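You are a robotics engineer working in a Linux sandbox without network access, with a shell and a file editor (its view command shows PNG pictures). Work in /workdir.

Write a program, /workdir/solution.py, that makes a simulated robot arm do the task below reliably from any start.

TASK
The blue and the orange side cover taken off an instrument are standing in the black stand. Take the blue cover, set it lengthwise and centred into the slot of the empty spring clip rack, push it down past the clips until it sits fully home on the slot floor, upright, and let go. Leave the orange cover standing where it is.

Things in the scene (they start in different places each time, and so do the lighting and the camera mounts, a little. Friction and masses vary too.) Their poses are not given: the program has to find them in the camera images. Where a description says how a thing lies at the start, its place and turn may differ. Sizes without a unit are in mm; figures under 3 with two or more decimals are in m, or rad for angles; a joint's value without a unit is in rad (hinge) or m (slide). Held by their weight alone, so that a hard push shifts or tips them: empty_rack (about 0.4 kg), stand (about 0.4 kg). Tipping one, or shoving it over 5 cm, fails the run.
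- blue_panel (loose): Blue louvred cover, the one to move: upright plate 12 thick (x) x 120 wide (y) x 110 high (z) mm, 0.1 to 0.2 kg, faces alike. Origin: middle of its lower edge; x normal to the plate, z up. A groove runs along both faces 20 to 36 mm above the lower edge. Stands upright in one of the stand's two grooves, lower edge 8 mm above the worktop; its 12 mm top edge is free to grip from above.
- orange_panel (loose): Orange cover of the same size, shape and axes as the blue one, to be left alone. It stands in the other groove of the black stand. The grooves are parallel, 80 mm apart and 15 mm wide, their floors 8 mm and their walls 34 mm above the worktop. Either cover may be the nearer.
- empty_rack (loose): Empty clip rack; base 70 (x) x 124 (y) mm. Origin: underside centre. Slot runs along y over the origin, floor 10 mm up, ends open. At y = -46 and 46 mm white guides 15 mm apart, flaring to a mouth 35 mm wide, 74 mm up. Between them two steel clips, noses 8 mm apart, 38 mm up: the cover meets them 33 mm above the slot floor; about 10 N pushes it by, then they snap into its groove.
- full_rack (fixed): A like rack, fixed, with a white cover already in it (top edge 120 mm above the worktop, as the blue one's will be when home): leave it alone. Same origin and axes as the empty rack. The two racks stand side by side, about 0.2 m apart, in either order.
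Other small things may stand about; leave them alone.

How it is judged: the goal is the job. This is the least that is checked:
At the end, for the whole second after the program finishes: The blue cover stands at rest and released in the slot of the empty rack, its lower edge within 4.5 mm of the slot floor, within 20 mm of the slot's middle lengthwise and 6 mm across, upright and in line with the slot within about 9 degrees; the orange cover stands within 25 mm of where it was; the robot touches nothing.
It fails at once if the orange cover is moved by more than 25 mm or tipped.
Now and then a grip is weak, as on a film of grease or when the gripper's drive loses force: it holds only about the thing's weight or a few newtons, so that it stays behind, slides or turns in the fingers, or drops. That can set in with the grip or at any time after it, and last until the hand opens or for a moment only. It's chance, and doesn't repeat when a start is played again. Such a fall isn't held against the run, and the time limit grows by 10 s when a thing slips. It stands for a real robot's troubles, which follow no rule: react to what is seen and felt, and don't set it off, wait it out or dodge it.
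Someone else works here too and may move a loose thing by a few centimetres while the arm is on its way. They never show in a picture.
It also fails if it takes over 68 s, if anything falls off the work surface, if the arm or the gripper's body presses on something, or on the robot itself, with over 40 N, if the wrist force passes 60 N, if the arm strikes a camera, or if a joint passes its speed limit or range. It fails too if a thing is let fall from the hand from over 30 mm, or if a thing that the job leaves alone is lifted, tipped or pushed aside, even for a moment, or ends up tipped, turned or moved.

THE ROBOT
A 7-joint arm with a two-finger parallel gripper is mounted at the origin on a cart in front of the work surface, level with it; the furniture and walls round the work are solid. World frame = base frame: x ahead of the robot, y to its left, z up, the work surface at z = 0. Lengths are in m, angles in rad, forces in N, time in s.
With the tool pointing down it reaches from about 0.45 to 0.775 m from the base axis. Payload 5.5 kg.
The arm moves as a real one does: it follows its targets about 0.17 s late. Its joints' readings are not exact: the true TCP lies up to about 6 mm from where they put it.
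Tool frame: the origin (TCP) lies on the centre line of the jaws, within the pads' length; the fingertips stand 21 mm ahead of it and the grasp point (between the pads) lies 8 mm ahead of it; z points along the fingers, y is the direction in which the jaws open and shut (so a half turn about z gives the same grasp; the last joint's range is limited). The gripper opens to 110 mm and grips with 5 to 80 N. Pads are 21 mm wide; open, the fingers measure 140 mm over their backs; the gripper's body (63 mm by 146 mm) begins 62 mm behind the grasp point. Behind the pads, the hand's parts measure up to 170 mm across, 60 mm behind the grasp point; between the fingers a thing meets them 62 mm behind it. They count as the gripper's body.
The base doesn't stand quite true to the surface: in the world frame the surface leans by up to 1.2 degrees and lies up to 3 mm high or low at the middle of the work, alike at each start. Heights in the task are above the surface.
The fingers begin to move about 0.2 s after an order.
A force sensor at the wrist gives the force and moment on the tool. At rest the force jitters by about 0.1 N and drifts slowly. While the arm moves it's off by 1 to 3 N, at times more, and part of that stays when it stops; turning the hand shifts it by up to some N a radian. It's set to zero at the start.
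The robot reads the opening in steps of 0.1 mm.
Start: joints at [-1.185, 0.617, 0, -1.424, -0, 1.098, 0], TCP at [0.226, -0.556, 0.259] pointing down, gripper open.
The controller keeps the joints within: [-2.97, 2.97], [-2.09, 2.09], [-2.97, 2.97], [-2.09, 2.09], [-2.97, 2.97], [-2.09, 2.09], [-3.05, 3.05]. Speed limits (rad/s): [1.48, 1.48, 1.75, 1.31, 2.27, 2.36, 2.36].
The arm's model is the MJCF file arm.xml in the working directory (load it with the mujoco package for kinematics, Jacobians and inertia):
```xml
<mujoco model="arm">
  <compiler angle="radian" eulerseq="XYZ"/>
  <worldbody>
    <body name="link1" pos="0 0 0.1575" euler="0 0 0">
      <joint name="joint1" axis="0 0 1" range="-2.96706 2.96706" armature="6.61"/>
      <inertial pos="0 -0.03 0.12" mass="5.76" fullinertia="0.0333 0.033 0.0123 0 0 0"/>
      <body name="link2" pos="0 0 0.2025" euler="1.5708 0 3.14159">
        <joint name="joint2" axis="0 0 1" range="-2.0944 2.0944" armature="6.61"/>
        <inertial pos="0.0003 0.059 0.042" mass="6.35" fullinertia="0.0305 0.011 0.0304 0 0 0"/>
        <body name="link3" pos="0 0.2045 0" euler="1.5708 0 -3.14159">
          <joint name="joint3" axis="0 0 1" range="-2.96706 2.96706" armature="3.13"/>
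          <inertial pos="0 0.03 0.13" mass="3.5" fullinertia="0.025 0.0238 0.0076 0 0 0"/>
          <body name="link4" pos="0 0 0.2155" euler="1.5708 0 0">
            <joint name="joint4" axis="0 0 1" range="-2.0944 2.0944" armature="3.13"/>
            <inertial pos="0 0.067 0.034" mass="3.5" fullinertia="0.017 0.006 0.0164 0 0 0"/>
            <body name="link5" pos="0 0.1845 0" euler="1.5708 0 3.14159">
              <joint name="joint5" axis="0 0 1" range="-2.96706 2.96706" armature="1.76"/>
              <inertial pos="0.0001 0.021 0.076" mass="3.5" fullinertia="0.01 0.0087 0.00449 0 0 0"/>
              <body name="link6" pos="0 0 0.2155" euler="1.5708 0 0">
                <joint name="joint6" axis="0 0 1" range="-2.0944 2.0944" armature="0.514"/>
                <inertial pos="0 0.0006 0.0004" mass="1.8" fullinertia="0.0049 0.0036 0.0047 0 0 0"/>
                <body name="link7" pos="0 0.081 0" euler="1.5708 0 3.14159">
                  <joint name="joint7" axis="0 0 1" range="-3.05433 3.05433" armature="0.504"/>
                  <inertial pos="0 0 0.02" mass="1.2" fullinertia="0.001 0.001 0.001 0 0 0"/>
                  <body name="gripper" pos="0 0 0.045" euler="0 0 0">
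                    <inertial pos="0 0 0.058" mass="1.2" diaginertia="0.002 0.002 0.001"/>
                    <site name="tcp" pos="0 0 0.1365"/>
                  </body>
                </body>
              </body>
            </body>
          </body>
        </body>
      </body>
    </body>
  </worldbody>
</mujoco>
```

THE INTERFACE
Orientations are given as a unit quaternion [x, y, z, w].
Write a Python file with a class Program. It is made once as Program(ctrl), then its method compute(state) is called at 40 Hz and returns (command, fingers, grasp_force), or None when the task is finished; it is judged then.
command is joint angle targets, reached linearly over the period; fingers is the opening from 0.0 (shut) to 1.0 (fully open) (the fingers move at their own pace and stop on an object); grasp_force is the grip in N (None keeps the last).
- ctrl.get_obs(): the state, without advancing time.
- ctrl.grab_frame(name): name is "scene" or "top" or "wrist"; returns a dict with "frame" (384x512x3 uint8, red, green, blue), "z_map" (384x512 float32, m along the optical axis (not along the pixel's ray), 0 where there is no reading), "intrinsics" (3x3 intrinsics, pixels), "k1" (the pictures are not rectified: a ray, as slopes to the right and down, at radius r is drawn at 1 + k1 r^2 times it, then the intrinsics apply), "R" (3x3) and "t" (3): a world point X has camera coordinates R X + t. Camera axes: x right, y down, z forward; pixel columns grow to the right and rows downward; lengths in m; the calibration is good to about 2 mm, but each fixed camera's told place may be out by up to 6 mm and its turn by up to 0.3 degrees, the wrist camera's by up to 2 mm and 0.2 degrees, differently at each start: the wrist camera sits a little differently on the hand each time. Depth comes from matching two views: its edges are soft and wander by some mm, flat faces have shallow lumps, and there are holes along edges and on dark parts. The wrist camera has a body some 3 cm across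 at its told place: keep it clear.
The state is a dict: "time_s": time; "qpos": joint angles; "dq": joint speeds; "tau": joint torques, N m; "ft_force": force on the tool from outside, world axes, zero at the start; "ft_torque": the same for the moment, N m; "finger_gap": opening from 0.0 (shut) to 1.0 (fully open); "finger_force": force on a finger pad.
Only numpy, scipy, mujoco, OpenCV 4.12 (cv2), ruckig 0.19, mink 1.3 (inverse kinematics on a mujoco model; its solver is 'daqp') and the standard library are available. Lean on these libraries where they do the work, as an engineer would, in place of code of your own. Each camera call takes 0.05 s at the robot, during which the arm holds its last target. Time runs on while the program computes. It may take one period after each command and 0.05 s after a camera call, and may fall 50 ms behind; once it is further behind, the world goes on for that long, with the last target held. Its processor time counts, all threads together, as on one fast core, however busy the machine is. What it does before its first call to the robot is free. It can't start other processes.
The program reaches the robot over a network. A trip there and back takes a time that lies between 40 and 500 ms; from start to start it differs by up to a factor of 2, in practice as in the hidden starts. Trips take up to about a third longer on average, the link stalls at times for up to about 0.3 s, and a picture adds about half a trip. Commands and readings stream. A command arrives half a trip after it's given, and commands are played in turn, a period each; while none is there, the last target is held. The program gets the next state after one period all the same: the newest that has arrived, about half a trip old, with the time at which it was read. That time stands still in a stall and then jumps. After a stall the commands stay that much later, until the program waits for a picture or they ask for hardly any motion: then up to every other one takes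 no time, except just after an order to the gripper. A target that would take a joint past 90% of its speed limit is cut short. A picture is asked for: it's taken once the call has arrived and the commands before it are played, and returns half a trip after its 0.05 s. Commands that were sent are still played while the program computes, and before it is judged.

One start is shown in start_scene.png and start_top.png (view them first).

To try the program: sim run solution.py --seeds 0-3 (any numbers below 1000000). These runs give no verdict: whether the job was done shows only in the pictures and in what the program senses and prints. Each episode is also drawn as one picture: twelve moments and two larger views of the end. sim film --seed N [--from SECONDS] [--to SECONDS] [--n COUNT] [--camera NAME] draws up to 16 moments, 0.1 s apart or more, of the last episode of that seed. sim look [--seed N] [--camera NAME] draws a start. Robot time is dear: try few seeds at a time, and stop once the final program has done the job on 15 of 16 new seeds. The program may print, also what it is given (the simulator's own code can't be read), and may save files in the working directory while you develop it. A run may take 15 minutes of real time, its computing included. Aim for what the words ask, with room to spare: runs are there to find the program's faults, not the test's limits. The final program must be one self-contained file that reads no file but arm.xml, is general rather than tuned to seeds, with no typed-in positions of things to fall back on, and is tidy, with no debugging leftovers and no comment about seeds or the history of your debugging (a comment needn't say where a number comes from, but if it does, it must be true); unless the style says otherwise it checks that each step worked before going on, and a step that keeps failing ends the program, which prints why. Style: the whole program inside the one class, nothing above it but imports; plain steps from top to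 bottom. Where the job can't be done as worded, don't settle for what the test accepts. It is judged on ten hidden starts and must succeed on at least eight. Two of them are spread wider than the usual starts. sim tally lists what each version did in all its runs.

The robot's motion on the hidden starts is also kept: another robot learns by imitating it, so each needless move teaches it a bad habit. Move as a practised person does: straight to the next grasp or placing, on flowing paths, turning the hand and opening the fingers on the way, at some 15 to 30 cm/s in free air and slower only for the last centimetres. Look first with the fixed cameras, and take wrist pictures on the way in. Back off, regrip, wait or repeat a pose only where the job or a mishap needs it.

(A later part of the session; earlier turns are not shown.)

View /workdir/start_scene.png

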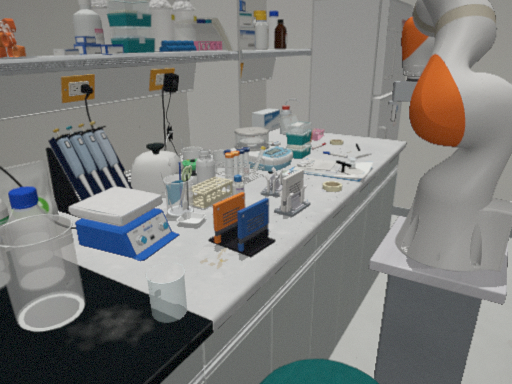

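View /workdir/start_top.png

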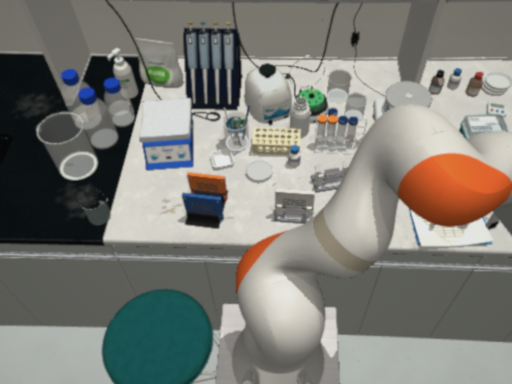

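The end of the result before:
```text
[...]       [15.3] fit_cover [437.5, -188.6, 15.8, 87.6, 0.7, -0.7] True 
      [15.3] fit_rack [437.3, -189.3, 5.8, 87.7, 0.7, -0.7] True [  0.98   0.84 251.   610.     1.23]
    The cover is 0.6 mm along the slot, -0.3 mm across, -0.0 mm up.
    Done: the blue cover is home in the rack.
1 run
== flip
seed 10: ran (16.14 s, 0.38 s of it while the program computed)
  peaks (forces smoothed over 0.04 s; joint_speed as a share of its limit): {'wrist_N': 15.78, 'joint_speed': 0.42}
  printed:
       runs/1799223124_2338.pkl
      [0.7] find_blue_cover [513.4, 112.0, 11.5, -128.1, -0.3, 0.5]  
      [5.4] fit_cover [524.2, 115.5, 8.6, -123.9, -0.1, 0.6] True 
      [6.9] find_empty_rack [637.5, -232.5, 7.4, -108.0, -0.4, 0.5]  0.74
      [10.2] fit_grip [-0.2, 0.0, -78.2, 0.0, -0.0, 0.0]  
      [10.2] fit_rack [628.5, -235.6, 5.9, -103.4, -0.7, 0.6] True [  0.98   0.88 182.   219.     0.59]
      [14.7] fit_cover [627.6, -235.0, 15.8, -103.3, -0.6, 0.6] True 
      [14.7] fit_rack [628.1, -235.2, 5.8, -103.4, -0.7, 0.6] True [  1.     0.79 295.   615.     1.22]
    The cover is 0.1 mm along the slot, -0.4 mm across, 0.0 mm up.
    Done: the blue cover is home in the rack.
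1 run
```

```bash
cd /workdir; sed -i '/self.score = /d' solution.py; awk 'length>120{print FILENAME": "FNR": "length}' solution.py; cat solution.py
```

```text
import cv2
import mink
import mujoco
import numpy as np
import ruckig
from scipy.optimize import least_squares
from scipy.spatial.transform import Rotation
from scipy.stats import siegelslopes


class Program:
    """Moves the blue cover from its stand into the empty clip rack.

    Poses are 4x4 matrices in the world frame. Cover, rack and hand use the same axes: x along the
    cover's width, y across it, z up. Their origins are the middle of the cover's lower edge, the
    middle of the rack's underside and the grasp point. The wrist camera is on the hand's -x side.
    """

    DT = 0.025
    TRIES = 4

    # The things, m
    WIDTH, THICKNESS, HEIGHT = 0.120, 0.012, 0.110
    STAND_FLOOR, SLOT_FLOOR, PAST_CLIPS, CLIP_TOP, MOUTH = 0.008, 0.010, 0.028, 0.055, 0.074
    HALF_BASE = (0.062, 0.035)

    # A quarter of the rack's upper parts, mm: from and to along the slot, and the outline across it
    GUIDE = (39, 53), [(7.5, 35), (7.5, 56), (17.5, 73), (21.5, 71), (12.5, 55), (12.5, 35)]
    CLIP = (0, 30), [(5, 33), (4, 38), (10, 54), (11.5, 54), (10.5, 35)]

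    # Seeing
    BLUE, ORANGE = (100, 122), (4, 20)  # hue ranges
    CELL, MAP = 0.005, (180, 320)  # overhead maps: a cell's size, and cells along x and y
    SOFT_EDGE = 0.0015  # what the soft edges of the depth take off the end of a face

    # The hand, m
    HAND_IN_TOOL = np.array([[1, 0, 0, 0], [0, -1, 0, 0], [0, 0, -1, 0.008], [0, 0, 0, 1.0]])
    STROKE, OPENING = 0.110, 0.062
    FINGERTIP = 0.013  # beyond the grasp point
    GRIP_DEPTH = 0.032  # grasp point below the cover's top edge

    # The way, m and m/s
    LOOK_HEIGHT = 0.065  # grasp point above the cover's top edge, for its picture
    CARRY_HEIGHT, HOVER_HEIGHT = 0.160, 0.095  # held cover's lower edge above the worktop
    FAST, NEAR, SLOW, CREEP = 0.28, 0.16, 0.055, 0.015

    # Forces, N. The arm is too stiff and its readings too late to stop at a contact, so the grip
    # limits the push: the pads slide on the cover at two to three times the grip force.
    GRIP, SEATING_GRIP = 12.0, 7.0
    BUMP, SEATED, JAMMED = 10.0, 7.0, 12.0

    class Stop(Exception):
        """The job cannot go on."""

    def __init__(self, ctrl):
        self.ctrl = ctrl
        model = mujoco.MjModel.from_xml_path("arm.xml")
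        self.target = mink.Configuration(model)
        self.reading = mink.Configuration(model)
        self.reach_task = mink.FrameTask("tcp", "site", position_cost=1.0, orientation_cost=0.3)
        self.elbow_task = mink.PostureTask(model, cost=[0, 0, 0.01, 0, 0, 0, 0])
        self.elbow_task.set_target(np.zeros(7))
        speeds = [1.48, 1.48, 1.75, 1.31, 2.27, 2.36, 2.36]
        self.limits = [
            mink.ConfigurationLimit(model, min_distance_from_limits=0.03),
            mink.VelocityLimit(model, {f"joint{i + 1}": 0.8 * v for i, v in enumerate(speeds)}),
        ]
        self.grid = (np.indices(self.MAP) + 0.5 - np.array([0, self.MAP[1] // 2])[:, None, None]) * self.CELL
        self.rack_area = self.around(np.eye(4), 0.78) & ~self.around(np.eye(4), 0.38)  # within the arm's reach
        self.rays, self.first_views = {}, []
        self.mount, self.camera_skew = None, 0.0
        self.opening, self.grip_force = self.STROKE, self.GRIP
        self.speed = 0.0
        self.free_force = np.zeros(3)
        self.state = None
        self.job = self.steps()

    def compute(self, state):
        self.state = state
        try:
            next(self.job)
        except StopIteration:
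            return None
        except self.Stop as why:
            print(f"Stopped: {why}")
            return None
        return self.target.q, self.opening / self.STROKE, self.grip_force

    # ------------------------------------------------------------------ the job

    def steps(self):
        """The whole job; each yield sends one command."""
        self.target.update(self.state["qpos"])

        # 1. Find the blue cover with the fixed cameras.
        self.first_views = [self.picture("top"), self.picture("scene")]
        cover = self.find_blue_cover(self.first_views)
        self.calibrate_wrist_camera()

        # 2. Swing over to it and take its exact pose from the wrist camera.
        self.opening = self.OPENING
        cover, _ = yield from self.inspect_cover(cover)
        stand, rack, in_rack = cover, None, False

        for _ in range(self.TRIES):
            # 3. Close the fingers on it. Meanwhile find the rack, which the arm may have hidden before.
            cover = self.straightened(cover, rack if in_rack else stand)
            if (yield from self.reach_down(cover)):
                grip = np.linalg.inv(self.hand()) @ cover
                yield from self.close_hand()
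                if rack is None:
                    rack = self.find_empty_rack()

                # 4. Carry it over the rack and set it into the slot, unless it stands there already.
                if in_rack:
                    in_slot = yield from self.gripped()
                else:
                    in_slot = (yield from self.lift_off()) and (yield from self.carry(grip, rack))
                    if in_slot:
                        in_slot, rack, grip = yield from self.enter_slot(grip, rack)

                # 5. Push it home.
                if in_slot:
                    yield from self.push_home(grip, rack)
                cover = self.hand_now() @ grip
                cover[2, 3] = stand[2, 3]

            # 6. Let go, rise and see whether it is home.
            yield from self.open_hand()
            cover, view = yield from self.inspect_cover(cover)
            if rack is not None and np.linalg.norm((cover - rack)[:2, 3]) < 0.07:
                rack = self.fit_rack(view, rack)[0]
            in_rack = rack is not None and self.stands_in(cover, rack)
            if in_rack and self.is_home(cover, rack):
                print("Done: the blue cover is home in the rack.")
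                return
            print("The blue cover is not home yet.")
        raise self.Stop(f"the blue cover is not home after {self.TRIES} tries.")

    def inspect_cover(self, expected):
        """Go above the standing cover; its pose from the wrist camera, and the picture."""
        for _ in range(3):
            yield from self.swing_to(self.over(expected, self.LOOK_HEIGHT))
            view = self.picture("wrist")
            expected, clear = self.fit_cover(view, expected)
            if clear:
                return expected, view
            if expected is None:
                expected = self.find_blue_cover([self.picture("scene"), self.picture("top")])
        raise self.Stop("the wrist camera does not get a clear view of the blue cover's top edge.")

    def reach_down(self, cover):
        """Bring the open fingers down on both sides of the cover; False if they bump into something."""
        bumped = lambda: np.linalg.norm(self.contact()) > self.BUMP
        height = self.seen_from(cover, self.hand()[:3, 3])[2] - self.HEIGHT
        path = [self.over(cover, np.clip(height - 0.01, 0.025, 0.04)), self.over(cover, -self.GRIP_DEPTH)]
        if (yield from self.glide(path, self.NEAR, blend=0.025, abort=bumped)):
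            return True
        print("The fingers bumped into something on the way down.")
        return False

    def close_hand(self):
        self.opening, self.grip_force = 0.0, self.GRIP
        yield

    def open_hand(self):
        self.opening, self.grip_force = self.OPENING, self.GRIP
        if not (yield from self.wait_for(lambda: self.gap() > self.THICKNESS + 0.004, 2.5)):
            raise self.Stop("the fingers do not open.")

    def gripped(self):
        """Wait for the fingers to close; True if they hold the cover firmly."""
        yield from self.wait_for(lambda: self.gap() < self.THICKNESS + 0.002, 2.5)
        if (yield from self.wait_for(self.firm, 0.4)):
            return True
        print(f"No firm grip: {self.gap() * 1000:.1f} mm, {self.state['finger_force']:.0f} N.")
        return False

    def lift_off(self):
        """Start the cover out of its groove. If the grip feels weak, set it back and grip anew."""
        start = self.hand()
        for _ in range(self.TRIES):
            if (yield from self.gripped()):
                if (yield from self.glide([self.shift(z=0.025) @ start], 0.1, end_speed=0.1,
                                          abort=lambda: not self.firm())):
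                    return True
                print("The grip feels weak.")
            if self.lost():
                return False
            yield from self.glide([start], 0.1)
            yield from self.open_hand()
            yield from self.close_hand()
        raise self.Stop("the grip keeps feeling weak.")

    def carry(self, grip, rack):
        """Take the cover up, over the other covers and down to just above the rack; False if it is lost."""
        up = self.shift(z=self.CARRY_HEIGHT - min(self.corner_heights(self.hand() @ grip, rack))) @ self.hand()
        path = [up, self.placing(grip, rack, self.CARRY_HEIGHT), self.placing(grip, rack, self.HOVER_HEIGHT)]
        if (yield from self.glide(path, self.FAST, blend=0.08, abort=self.lost)):
            return True
        print("The cover slipped out of the fingers.")
        return False

    def enter_slot(self, grip, rack):
        """Line the cover up from a wrist picture and push it down between the guides and past the clips.

        Returns whether the cover is still in the hand, the rack's pose and the cover's pose in the hand.
        """
        at = lambda z, x=0.0: self.placing(grip, rack, z, x)
        jammed = lambda: (self.contact()[2] > self.JAMMED
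                          and min(self.corner_heights(self.hand_now() @ grip, rack)) > self.CLIP_TOP)

        for _ in range(self.TRIES):
            view = self.picture("wrist")
            if self.lost():
                break
            grip = self.fit_grip(view, grip)
            rack, clear = self.fit_rack(view, rack)

            # A cover that has slid or turned in the fingers must first rise clear of the guides.
            lowest = min(self.corner_heights(self.hand() @ grip, rack))
            rise = [self.shift(z=self.HOVER_HEIGHT - lowest) @ self.hand()] if lowest < self.MOUTH + 0.008 else []

            if not clear:
                print("The rack is not clearly seen: looking from further up and back.")
                yield from self.glide([*rise, at(self.CARRY_HEIGHT), at(self.CARRY_HEIGHT, x=0.08)], self.NEAR,
                                      blend=0.04)
                rack, clear = self.fit_rack(self.picture("wrist"), rack, reach=0.15)
                if not clear:
                    self.rack_area &= ~self.around(rack, 0.07)
                    rack = self.find_empty_rack()
                yield from self.glide([at(self.CARRY_HEIGHT), at(self.HOVER_HEIGHT)], self.FAST, blend=0.06)
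                continue

            yield from self.glide([*rise, at(self.MOUTH + 0.012), at(self.MOUTH)], 0.1, end_speed=self.SLOW,
                                  blend=0.012, abort=self.lost)
            if (yield from self.glide([at(self.PAST_CLIPS)], self.SLOW, end_speed=self.SLOW,
                                      abort=lambda: self.lost() or jammed())):
                return True, rack, grip
            if self.lost():
                break
            print("The cover met the rack beside the slot: backing off.")
            yield from self.glide([at(self.HOVER_HEIGHT)], self.NEAR)
        else:
            raise self.Stop("the cover does not go into the slot.")
        print("The cover slipped out of the fingers.")
        return False, rack, grip

    def push_home(self, grip, rack):
        """Push the cover, held in the slot, onto the middle of the slot floor until the pads slide."""
        at = lambda z, x=0.0: self.placing(grip, rack, z, x)
        x, _, z = self.seen_from(rack, (self.hand() @ grip)[:3, 3])
        if z > self.PAST_CLIPS + 0.002:
            yield from self.glide([at(self.PAST_CLIPS, x)], self.SLOW, end_speed=self.SLOW)

        # A cover that has slid up between the fingers needs a new grip, or they would meet the clips.
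        if self.seen_from(rack, at(self.SLOT_FLOOR)[:3, 3])[2] - self.FINGERTIP < self.CLIP_TOP + 0.008:
            print("The cover sits too deep in the fingers to go home.")
            yield from self.glide([at(self.PAST_CLIPS - 0.004, x)], self.SLOW)
            yield from self.wait_for(lambda: self.arrived(0.001), 1.5)
            return

        # Once the clips are in its groove, the cover is free to slide along the slot to the middle.
        self.grip_force = self.SEATING_GRIP
        path = [at(self.SLOT_FLOOR + 0.002, x), at(self.SLOT_FLOOR + 0.002)]
        if (yield from self.glide(path, self.SLOW, end_speed=self.CREEP, abort=self.lost)):
            yield from self.glide([at(self.SLOT_FLOOR - 0.002)], self.CREEP)

        seated = lambda: self.arrived(0.004) and self.contact()[2] > self.SEATED
        yield from self.wait_for(lambda: seated() or self.arrived(0.0003), 1.5)
        if not seated():
            print("The slot floor was not felt: the grip may have given way.")

    # ------------------------------------------------------------------ poses

    @staticmethod
    def shift(x=0.0, y=0.0, z=0.0, heading=0.0, pitch=0.0, roll=0.0):
        pose = np.eye(4)
        pose[:3, :3] = Rotation.from_euler("ZYX", [heading, pitch, roll]).as_matrix()
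        pose[:3, 3] = x, y, z
        return pose

    @staticmethod
    def numbers(pose):
        """x, y, z, heading, pitch, roll: the inverse of shift."""
        return np.r_[pose[:3, 3], Rotation.from_matrix(pose[:3, :3]).as_euler("ZYX")]

    @staticmethod
    def seen_from(pose, points):
        return (points - pose[:3, 3]) @ pose[:3, :3]

    @staticmethod
    def wrist_turn(pose):
        """The last joint's angle with the hand at this pose."""
        return (np.arctan2(pose[1, 3], pose[0, 3]) - np.arctan2(pose[1, 0], pose[0, 0])) % (2 * np.pi) - np.pi

    def facing(self, pose, limit=3.0):
        """The pose or its half turn: the nearer one for the hand, unless the last joint would pass the limit."""
        both = [pose, pose @ self.shift(heading=np.pi)]
        return max(both, key=lambda p: p[:3, 0] @ self.hand()[:3, 0] - 3 * (abs(self.wrist_turn(p)) > limit))

    def over(self, cover, height):
        return cover @ self.shift(z=self.HEIGHT + height)

    def placing(self, grip, rack, z, x=0.0):
        """The hand's pose that holds the cover in line with the slot, its lower edge at height z."""
        return rack @ self.shift(x=x, z=z) @ np.linalg.inv(grip)

    def corner_heights(self, cover, rack):
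        """Heights of the cover's two lower corners above the worktop."""
        return [self.seen_from(rack, cover[:3, 3] + end * self.WIDTH / 2 * cover[:3, 0])[2] for end in (-1, 1)]

    def stands_in(self, cover, slot):
        x, y, _, heading = self.numbers(np.linalg.inv(slot) @ self.over(cover, 0))[:4]
< truncated lines 315-408 >
...e):
        self.reach_task.set_target(mink.SE3.from_matrix(pose @ np.linalg.inv(self.HAND_IN_TOOL)))
        velocity = mink.solve_ik(self.target, [self.reach_task, self.elbow_task], self.DT, "daqp",
                                 damping=1e-6, limits=self.limits)
        self.target.integrate_inplace(velocity, self.DT)

    # ------------------------------------------------------------------ seeing

    def picture(self, name):
        """A camera's points in the world with their colours, and the worktop's pose among them."""
        shot = self.ctrl.grab_frame(name)
        self.state = self.ctrl.get_obs()
        depth = shot["z_map"]
        if name not in self.rays:
            pixels = np.dstack(np.meshgrid(*map(np.arange, depth.shape[::-1]))).astype(np.float32)
            slopes = cv2.undistortPoints(pixels.reshape(-1, 1, 2), shot["intrinsics"],
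                                         np.array([shot["k1"], 0, 0, 0]))
            self.rays[name] = np.dstack([slopes.reshape(pixels.shape), np.ones_like(depth)])
        camera = np.linalg.inv(np.r_[np.c_[shot["R"], shot["t"]], [[0, 0, 0, 1]]])
        if name == "wrist":
            camera = camera @ self.shift(x=self.camera_skew)
            self.free_force = self.state["ft_force"]
        points = (self.rays[name] * depth[..., None]) @ camera[:3, :3].T + camera[:3, 3]
        valid = depth > 0
        if name != "wrist":  # depth is smeared along the arm's outline
            arm = (valid & (points[..., 2] > 0.3)).astype(np.uint8)
            valid &= cv2.dilate(arm, np.ones((13, 13), np.uint8)) == 0
        step = cv2.dilate(np.where(valid, points[..., 2], -1), np.ones((5, 5), np.uint8)) - points[..., 2]
        points = points[valid]
        return {"points": points, "hsv": cv2.cvtColor(shot["frame"], cv2.COLOR_RGB2HSV)[valid],
                "below_neighbours": step[valid], "camera": camera,
                "bench": self.fit_worktop(points, 0.0015 if name == "wrist" else 0.008)}

    def calibrate_wrist_camera(self):
        """With the arm at rest: where the camera sits, corrected so that the fingers look symmetric."""
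        view = self.picture("wrist")
        x, y, z = self.seen_from(self.hand(), view["points"]).T
        inner_faces = (abs(x) < 0.007) & (abs(z - 0.028) < 0.012) & (abs(abs(y) - self.gap() / 2) < 0.01)
        sides = [y[inner_faces & (side * y > 0)] for side in (-1, 1)]
        if min(map(len, sides)) < 20:
            raise self.Stop("the wrist camera does not see the fingers.")
        self.camera_skew = -np.mean([np.median(side) for side in sides])
        self.mount = np.linalg.inv(self.hand()) @ view["camera"] @ self.shift(x=self.camera_skew)

    def fit_worktop(self, points, noise):
        """The plane with the most points on it and the fewest below it, which rules out flat things lying about."""
        points = points[::23]
        points = points[(abs(points[:, 2]) < 0.025) & (np.hypot(*points[:, :2].T) < 0.9)]
        if len(points) < 100:
            raise self.Stop("a camera does not see the worktop.")
        design, z = np.c_[points[:, :2], np.ones(len(points))], points[:, 2]
        triples = np.random.default_rng(0).integers(len(points), size=(150, 3))
        planes = (np.linalg.pinv(design[triples]) @ z[triples, None])[..., 0]
        above = z - planes @ design.T
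        plane = planes[np.argmax((abs(above) < noise).sum(axis=1) - (above < -2 * noise).sum(axis=1))]
        for _ in range(3):
            on = abs(design @ plane - z) < noise
            plane = np.linalg.lstsq(design[on], z[on], rcond=None)[0]
        return self.shift(z=plane[2], pitch=-plane[0], roll=plane[1])

    def cells(self, points):
        """The points' cells in a map of the half plane ahead of the robot, and which lie on the map."""
        index = np.floor(points[:, :2] / self.CELL).astype(int) + [0, self.MAP[1] // 2]
        inside = ((index >= 0) & (index < self.MAP)).all(axis=1)
        return tuple(index[inside].T), inside

    # ------------------------------------------------------------------ seeing the covers

    @staticmethod
    def coloured(view, hues):
        hue, saturation, _ = view["hsv"].T
        return view["points"][(hue >= hues[0]) & (hue <= hues[1]) & (saturation > 70)]

    def upper_parts(self, view, hues):
        """Clusters of points, in the worktop's frame, shaped like the top of a standing cover of that colour."""
        points = self.seen_from(view["bench"], self.coloured(view, hues))
        points = points[(points[:, 2] > 0.09) & (points[:, 2] < 0.2)]
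        cells, inside = self.cells(points)
        filled = np.zeros(self.MAP, np.uint8)
        filled[cells] = 1
        labels = cv2.connectedComponents(cv2.dilate(filled, np.ones((2, 2), np.uint8)))[1][cells]
        parts = []
        for label in np.flatnonzero(np.bincount(labels) > 40):
            part = points[inside][labels == label]
            breadth, length = np.sqrt(12 * np.linalg.eigvalsh(np.cov(part[:, :2].T)))
            if 0.05 < length < 0.15 and breadth < 0.4 * length and np.percentile(part[:, 2], 90) > 0.102:
                parts.append(part)
        return parts

    def line_through(self, points):
        """A level pose at the points' mean, with x along them."""
        direction = np.linalg.eigh(np.cov(points[:, :2].T))[1][:, 1]
        return self.shift(*points.mean(axis=0), heading=np.arctan2(direction[1], direction[0]))

    def find_blue_cover(self, views):
        """The blue cover's rough pose: the blue plate that stands nearest to an orange one."""
        for view in views:
            oranges = self.upper_parts(view, self.ORANGE)
            pairs = [(np.linalg.norm(blue.mean(axis=0) - orange.mean(axis=0)), blue)
                     for blue in self.upper_parts(view, self.BLUE) for orange in oranges]
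            distance, blue = min(pairs, key=lambda pair: pair[0], default=(np.inf, None))
            if distance < 0.12:
                cover = self.line_through(blue)
                cover[2, 3] = self.STAND_FLOOR
                return self.facing(view["bench"] @ cover, limit=2.85)
        raise self.Stop("the blue cover is not to be seen standing; lying flat it is too wide for the fingers.")

    def top_face(self, points):
        """Those of an upright cover's points that lie on its top face."""
        x, _, z = self.seen_from(self.line_through(points), points).T
        slices = np.floor(x / 0.004)
        crest = np.array([((k + 0.5) * 0.004, np.percentile(z[slices == k], 85)) for k in np.unique(slices)])
        slope, height = siegelslopes(crest[:, 1], crest[:, 0])
        return points[abs(z - height - slope * x) < 0.002]

    def cover_under(self, edge, face):
        """The cover's pose from a level pose along its top face, and how much of that face is seen."""
        x, _, z = self.seen_from(edge, face).T
        slope, height = np.polyfit(x, z, 1)
        edge = edge @ self.shift(z=height, pitch=-np.arctan(slope))
        near, far = np.percentile(self.seen_from(edge, face)[:, 0], [0.5, 99.5]) + [-self.SOFT_EDGE, self.SOFT_EDGE]
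        # The hand may hide the far end.
        middle = (near + far) / 2 if far - near > self.WIDTH - 0.003 else near + self.WIDTH / 2
        return edge @ self.shift(x=middle, z=-self.HEIGHT), far - near

    def fit_cover(self, view, expected):
        """The standing cover's pose in a wrist picture (None if absent), and whether it is clearly seen."""
        bench = view["bench"]
        away = lambda part: np.linalg.norm((part.mean(axis=0) - self.seen_from(bench, expected[:3, 3]))[:2])
        part = min(self.upper_parts(view, self.BLUE), key=away, default=None)
        if part is None or away(part) > 0.15:
            return None, False
        face = self.top_face(part)
        edge = np.linalg.inv(bench) @ self.facing(bench @ self.line_through(face))
        edge = edge @ self.shift(y=np.percentile(self.seen_from(edge, face)[:, 1], [5, 95]).mean())
        cover, length = self.cover_under(edge, face)
        in_line = (bench @ edge)[:3, 0] @ self.hand()[:3, 0] > 0.9 and away(part) < 0.05
        return bench @ cover, abs(length - self.WIDTH) < 0.006 or (in_line and 0.07 < length < self.WIDTH)

    def fit_grip(self, view, expected):
        """The held cover's pose in the hand, from the near end of its top edge."""
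        points = self.seen_from(view["camera"] @ np.linalg.inv(self.mount), self.coloured(view, self.BLUE))
        points = points[(abs(points[:, 1]) < 0.008) & (points[:, 2] > -0.04) & (points[:, 0] < -0.013)]
        if len(points) < 100:
            return expected
        return self.cover_under(np.eye(4), self.top_face(points))[0]

    # ------------------------------------------------------------------ seeing the rack

    def height_map(self, view, ceiling):
        """Each cell's highest point between the worktop and the ceiling, NaN where nothing is seen.

        The rack is grey and white, so coloured things are entered as too tall to be it.
        """
        points = self.seen_from(view["bench"], view["points"])
        low = (points[:, 2] > -0.03) & (points[:, 2] < ceiling)
        points[(view["hsv"][:, 1] > 100) & (view["hsv"][:, 2] > 60) & (points[:, 2] > 0.05), 2] = 0.13
        cells, inside = self.cells(points[low])
        heights = np.full(self.MAP, np.nan)
        np.fmax.at(heights, cells, points[low, 2][inside])
        return heights

    def around(self, pose, radius):
        return np.hypot(self.grid[0] - pose[0, 3], self.grid[1] - pose[1, 3]) < radius

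    def search(self, allowed, headings, score):
        """Among the allowed cells, the x, y and heading with the best score, and that score.

        score(x, y, share) rates every cell at once: x and y are offsets in the turned rack's frame,
        and share(marks, area) is the mean of a map of marks over an area of those offsets.
        """
        window = tuple(slice(max(0, k.min() - 17), k.max() + 18) for k in np.nonzero(allowed))
        share = lambda marks, area: cv2.filter2D(np.float32(marks[window]), -1, np.float32(area / area.sum()))
        u, v = np.mgrid[-17:18, -17:18] * self.CELL
        best, top = None, -np.inf
        for heading in headings:
            x, y = u * np.cos(heading) + v * np.sin(heading), v * np.cos(heading) - u * np.sin(heading)
            scores = np.where(allowed[window], score(x, y, share), -np.inf)
            cell = np.unravel_index(np.argmax(scores), scores.shape)
            if scores[cell] > top:
                best, top = (self.grid[0][window][cell], self.grid[1][window][cell], heading), scores[cell]
        return best, top

    def find_empty_rack(self):
        """The empty rack's rough pose, with a new top picture. From afar it is a low, narrow ridge with room around."""
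        views = [self.picture("top"), *self.first_views]
        heights = np.full(self.MAP, np.nan)
        for view in views:  # each view fills in what those before it miss
            heights = np.where(np.isnan(heights), self.height_map(view, 0.13), heights)
        heights = np.where(np.isnan(heights), cv2.dilate(np.nan_to_num(heights), np.ones((2, 2), np.uint8)), heights)
        raised, tall = (heights > 0.025) & (heights < 0.08), heights >= 0.08
        solid = cv2.morphologyEx((raised | tall).astype(np.uint8), cv2.MORPH_CLOSE, np.ones((3, 3), np.uint8))
        broad = cv2.morphologyEx(solid, cv2.MORPH_OPEN, cv2.getStructuringElement(cv2.MORPH_ELLIPSE, (13, 13)))

        def ridge(x, y, share):
            thirds = [share(raised, (abs(x - middle) < 0.018) & (abs(y) < 0.018)) for middle in (-0.037, 0, 0.037)]
            around = (abs(x) < 0.08) & (abs(y) < 0.055) & ((abs(x) > 0.063) | (abs(y) > 0.03))
            return ((np.mean(thirds, axis=0) + np.min(thirds, axis=0)) / 2 - 1.5 * share(raised, around)
                    - share(5 * tall + 0.5 * broad, (abs(x) < 0.06) & (abs(y) < 0.03)))

        (x, y, heading), score = self.search(self.rack_area, np.radians(np.arange(0, 180, 12)), ridge)
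        if score < 0.15:
            raise self.Stop("the empty rack is not to be seen.")
        return self.facing(views[0]["bench"] @ self.shift(x, y, heading=heading), limit=2.7)

    def off_rack(self, points):
        """How far points in the rack's frame lie from its guides and clips."""
        x, yz = abs(points[:, :1]), abs(points[:, None, 1:])
        distances = []
        for (start, end), outline in (self.GUIDE, self.CLIP):
            a, step = np.array(outline[:-1]) / 1000, np.diff(outline, axis=0) / 1000
            u = np.clip(((yz - a) * step).sum(axis=2) / (step ** 2).sum(axis=1), 0, 1)
            across = np.linalg.norm(yz - a - u[..., None] * step, axis=2)
            distances.append(np.hypot(across, x - np.clip(x, start / 1000, end / 1000)).min(axis=1))
        return np.min(distances, axis=0)

    def fit_rack(self, view, expected, reach=0.07):
        """The rack's pose in a wrist picture, and whether it is clearly seen (if not, the pose stays as expected).

        The cover hides the middle of the rack, so this goes by the rim of the base and the guides.
        """
        heights = self.height_map(view, 0.08)
        flat, low, high = heights < 0.005, (heights > 0.007) & (heights < 0.017), (heights > 0.055) & (heights < 0.08)

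        def plate(x, y, share):
            base = (abs(x) < self.HALF_BASE[0]) & (abs(y) < self.HALF_BASE[1])
            around = (abs(x) < self.HALF_BASE[0] + 0.012) & (abs(y) < self.HALF_BASE[1] + 0.012) & ~base
            guides = (abs(abs(x) - 0.046) < 0.008) & (abs(abs(y) - 0.016) < 0.007)
            return share(low, base) - 2 * share(flat, base) + 0.5 * share(flat, around) + 0.5 * share(high, guides)

        bench = view["bench"]
        place = lambda p: bench @ self.shift(p[0], p[1], heading=p[2])
        headings = self.numbers(expected)[3] + np.radians(np.arange(-36, 37, 6))
        guess, _ = self.search(self.around(expected, reach), headings, plate)

        off_rim = lambda local: (abs(local[:, :2]) - self.HALF_BASE).max(axis=1)
        local = self.seen_from(place(guess), view["points"])
        smeared = view["below_neighbours"] > 0.012
        rim = view["points"][(abs(local[:, 2] - 0.005) < 0.002) & (abs(off_rim(local)) < 0.01) & ~smeared]
        upper = view["points"][(abs(local - [0, 0, 0.06]) < [0.065, 0.03, 0.017]).all(axis=1)
                               & (view["below_neighbours"] < 0.025)][::2]
        if len(rim) < 40 or len(upper) < 20:
            return expected, False
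        misfit = lambda p: np.r_[off_rim(self.seen_from(place(p), rim)), self.off_rack(self.seen_from(place(p), upper))]
        for noise in (0.003, 0.001):
            guess = least_squares(misfit, guess, loss="cauchy", f_scale=noise, x_scale=[1, 1, 20],
                                  ftol=1e-3, max_nfev=12).x
        fits = abs(misfit(guess)) < 0.002
        clear = fits[:len(rim)].mean() > 0.6 and fits[len(rim):].mean() > 0.6
        return (place(guess), True) if clear else (expected, False)
```

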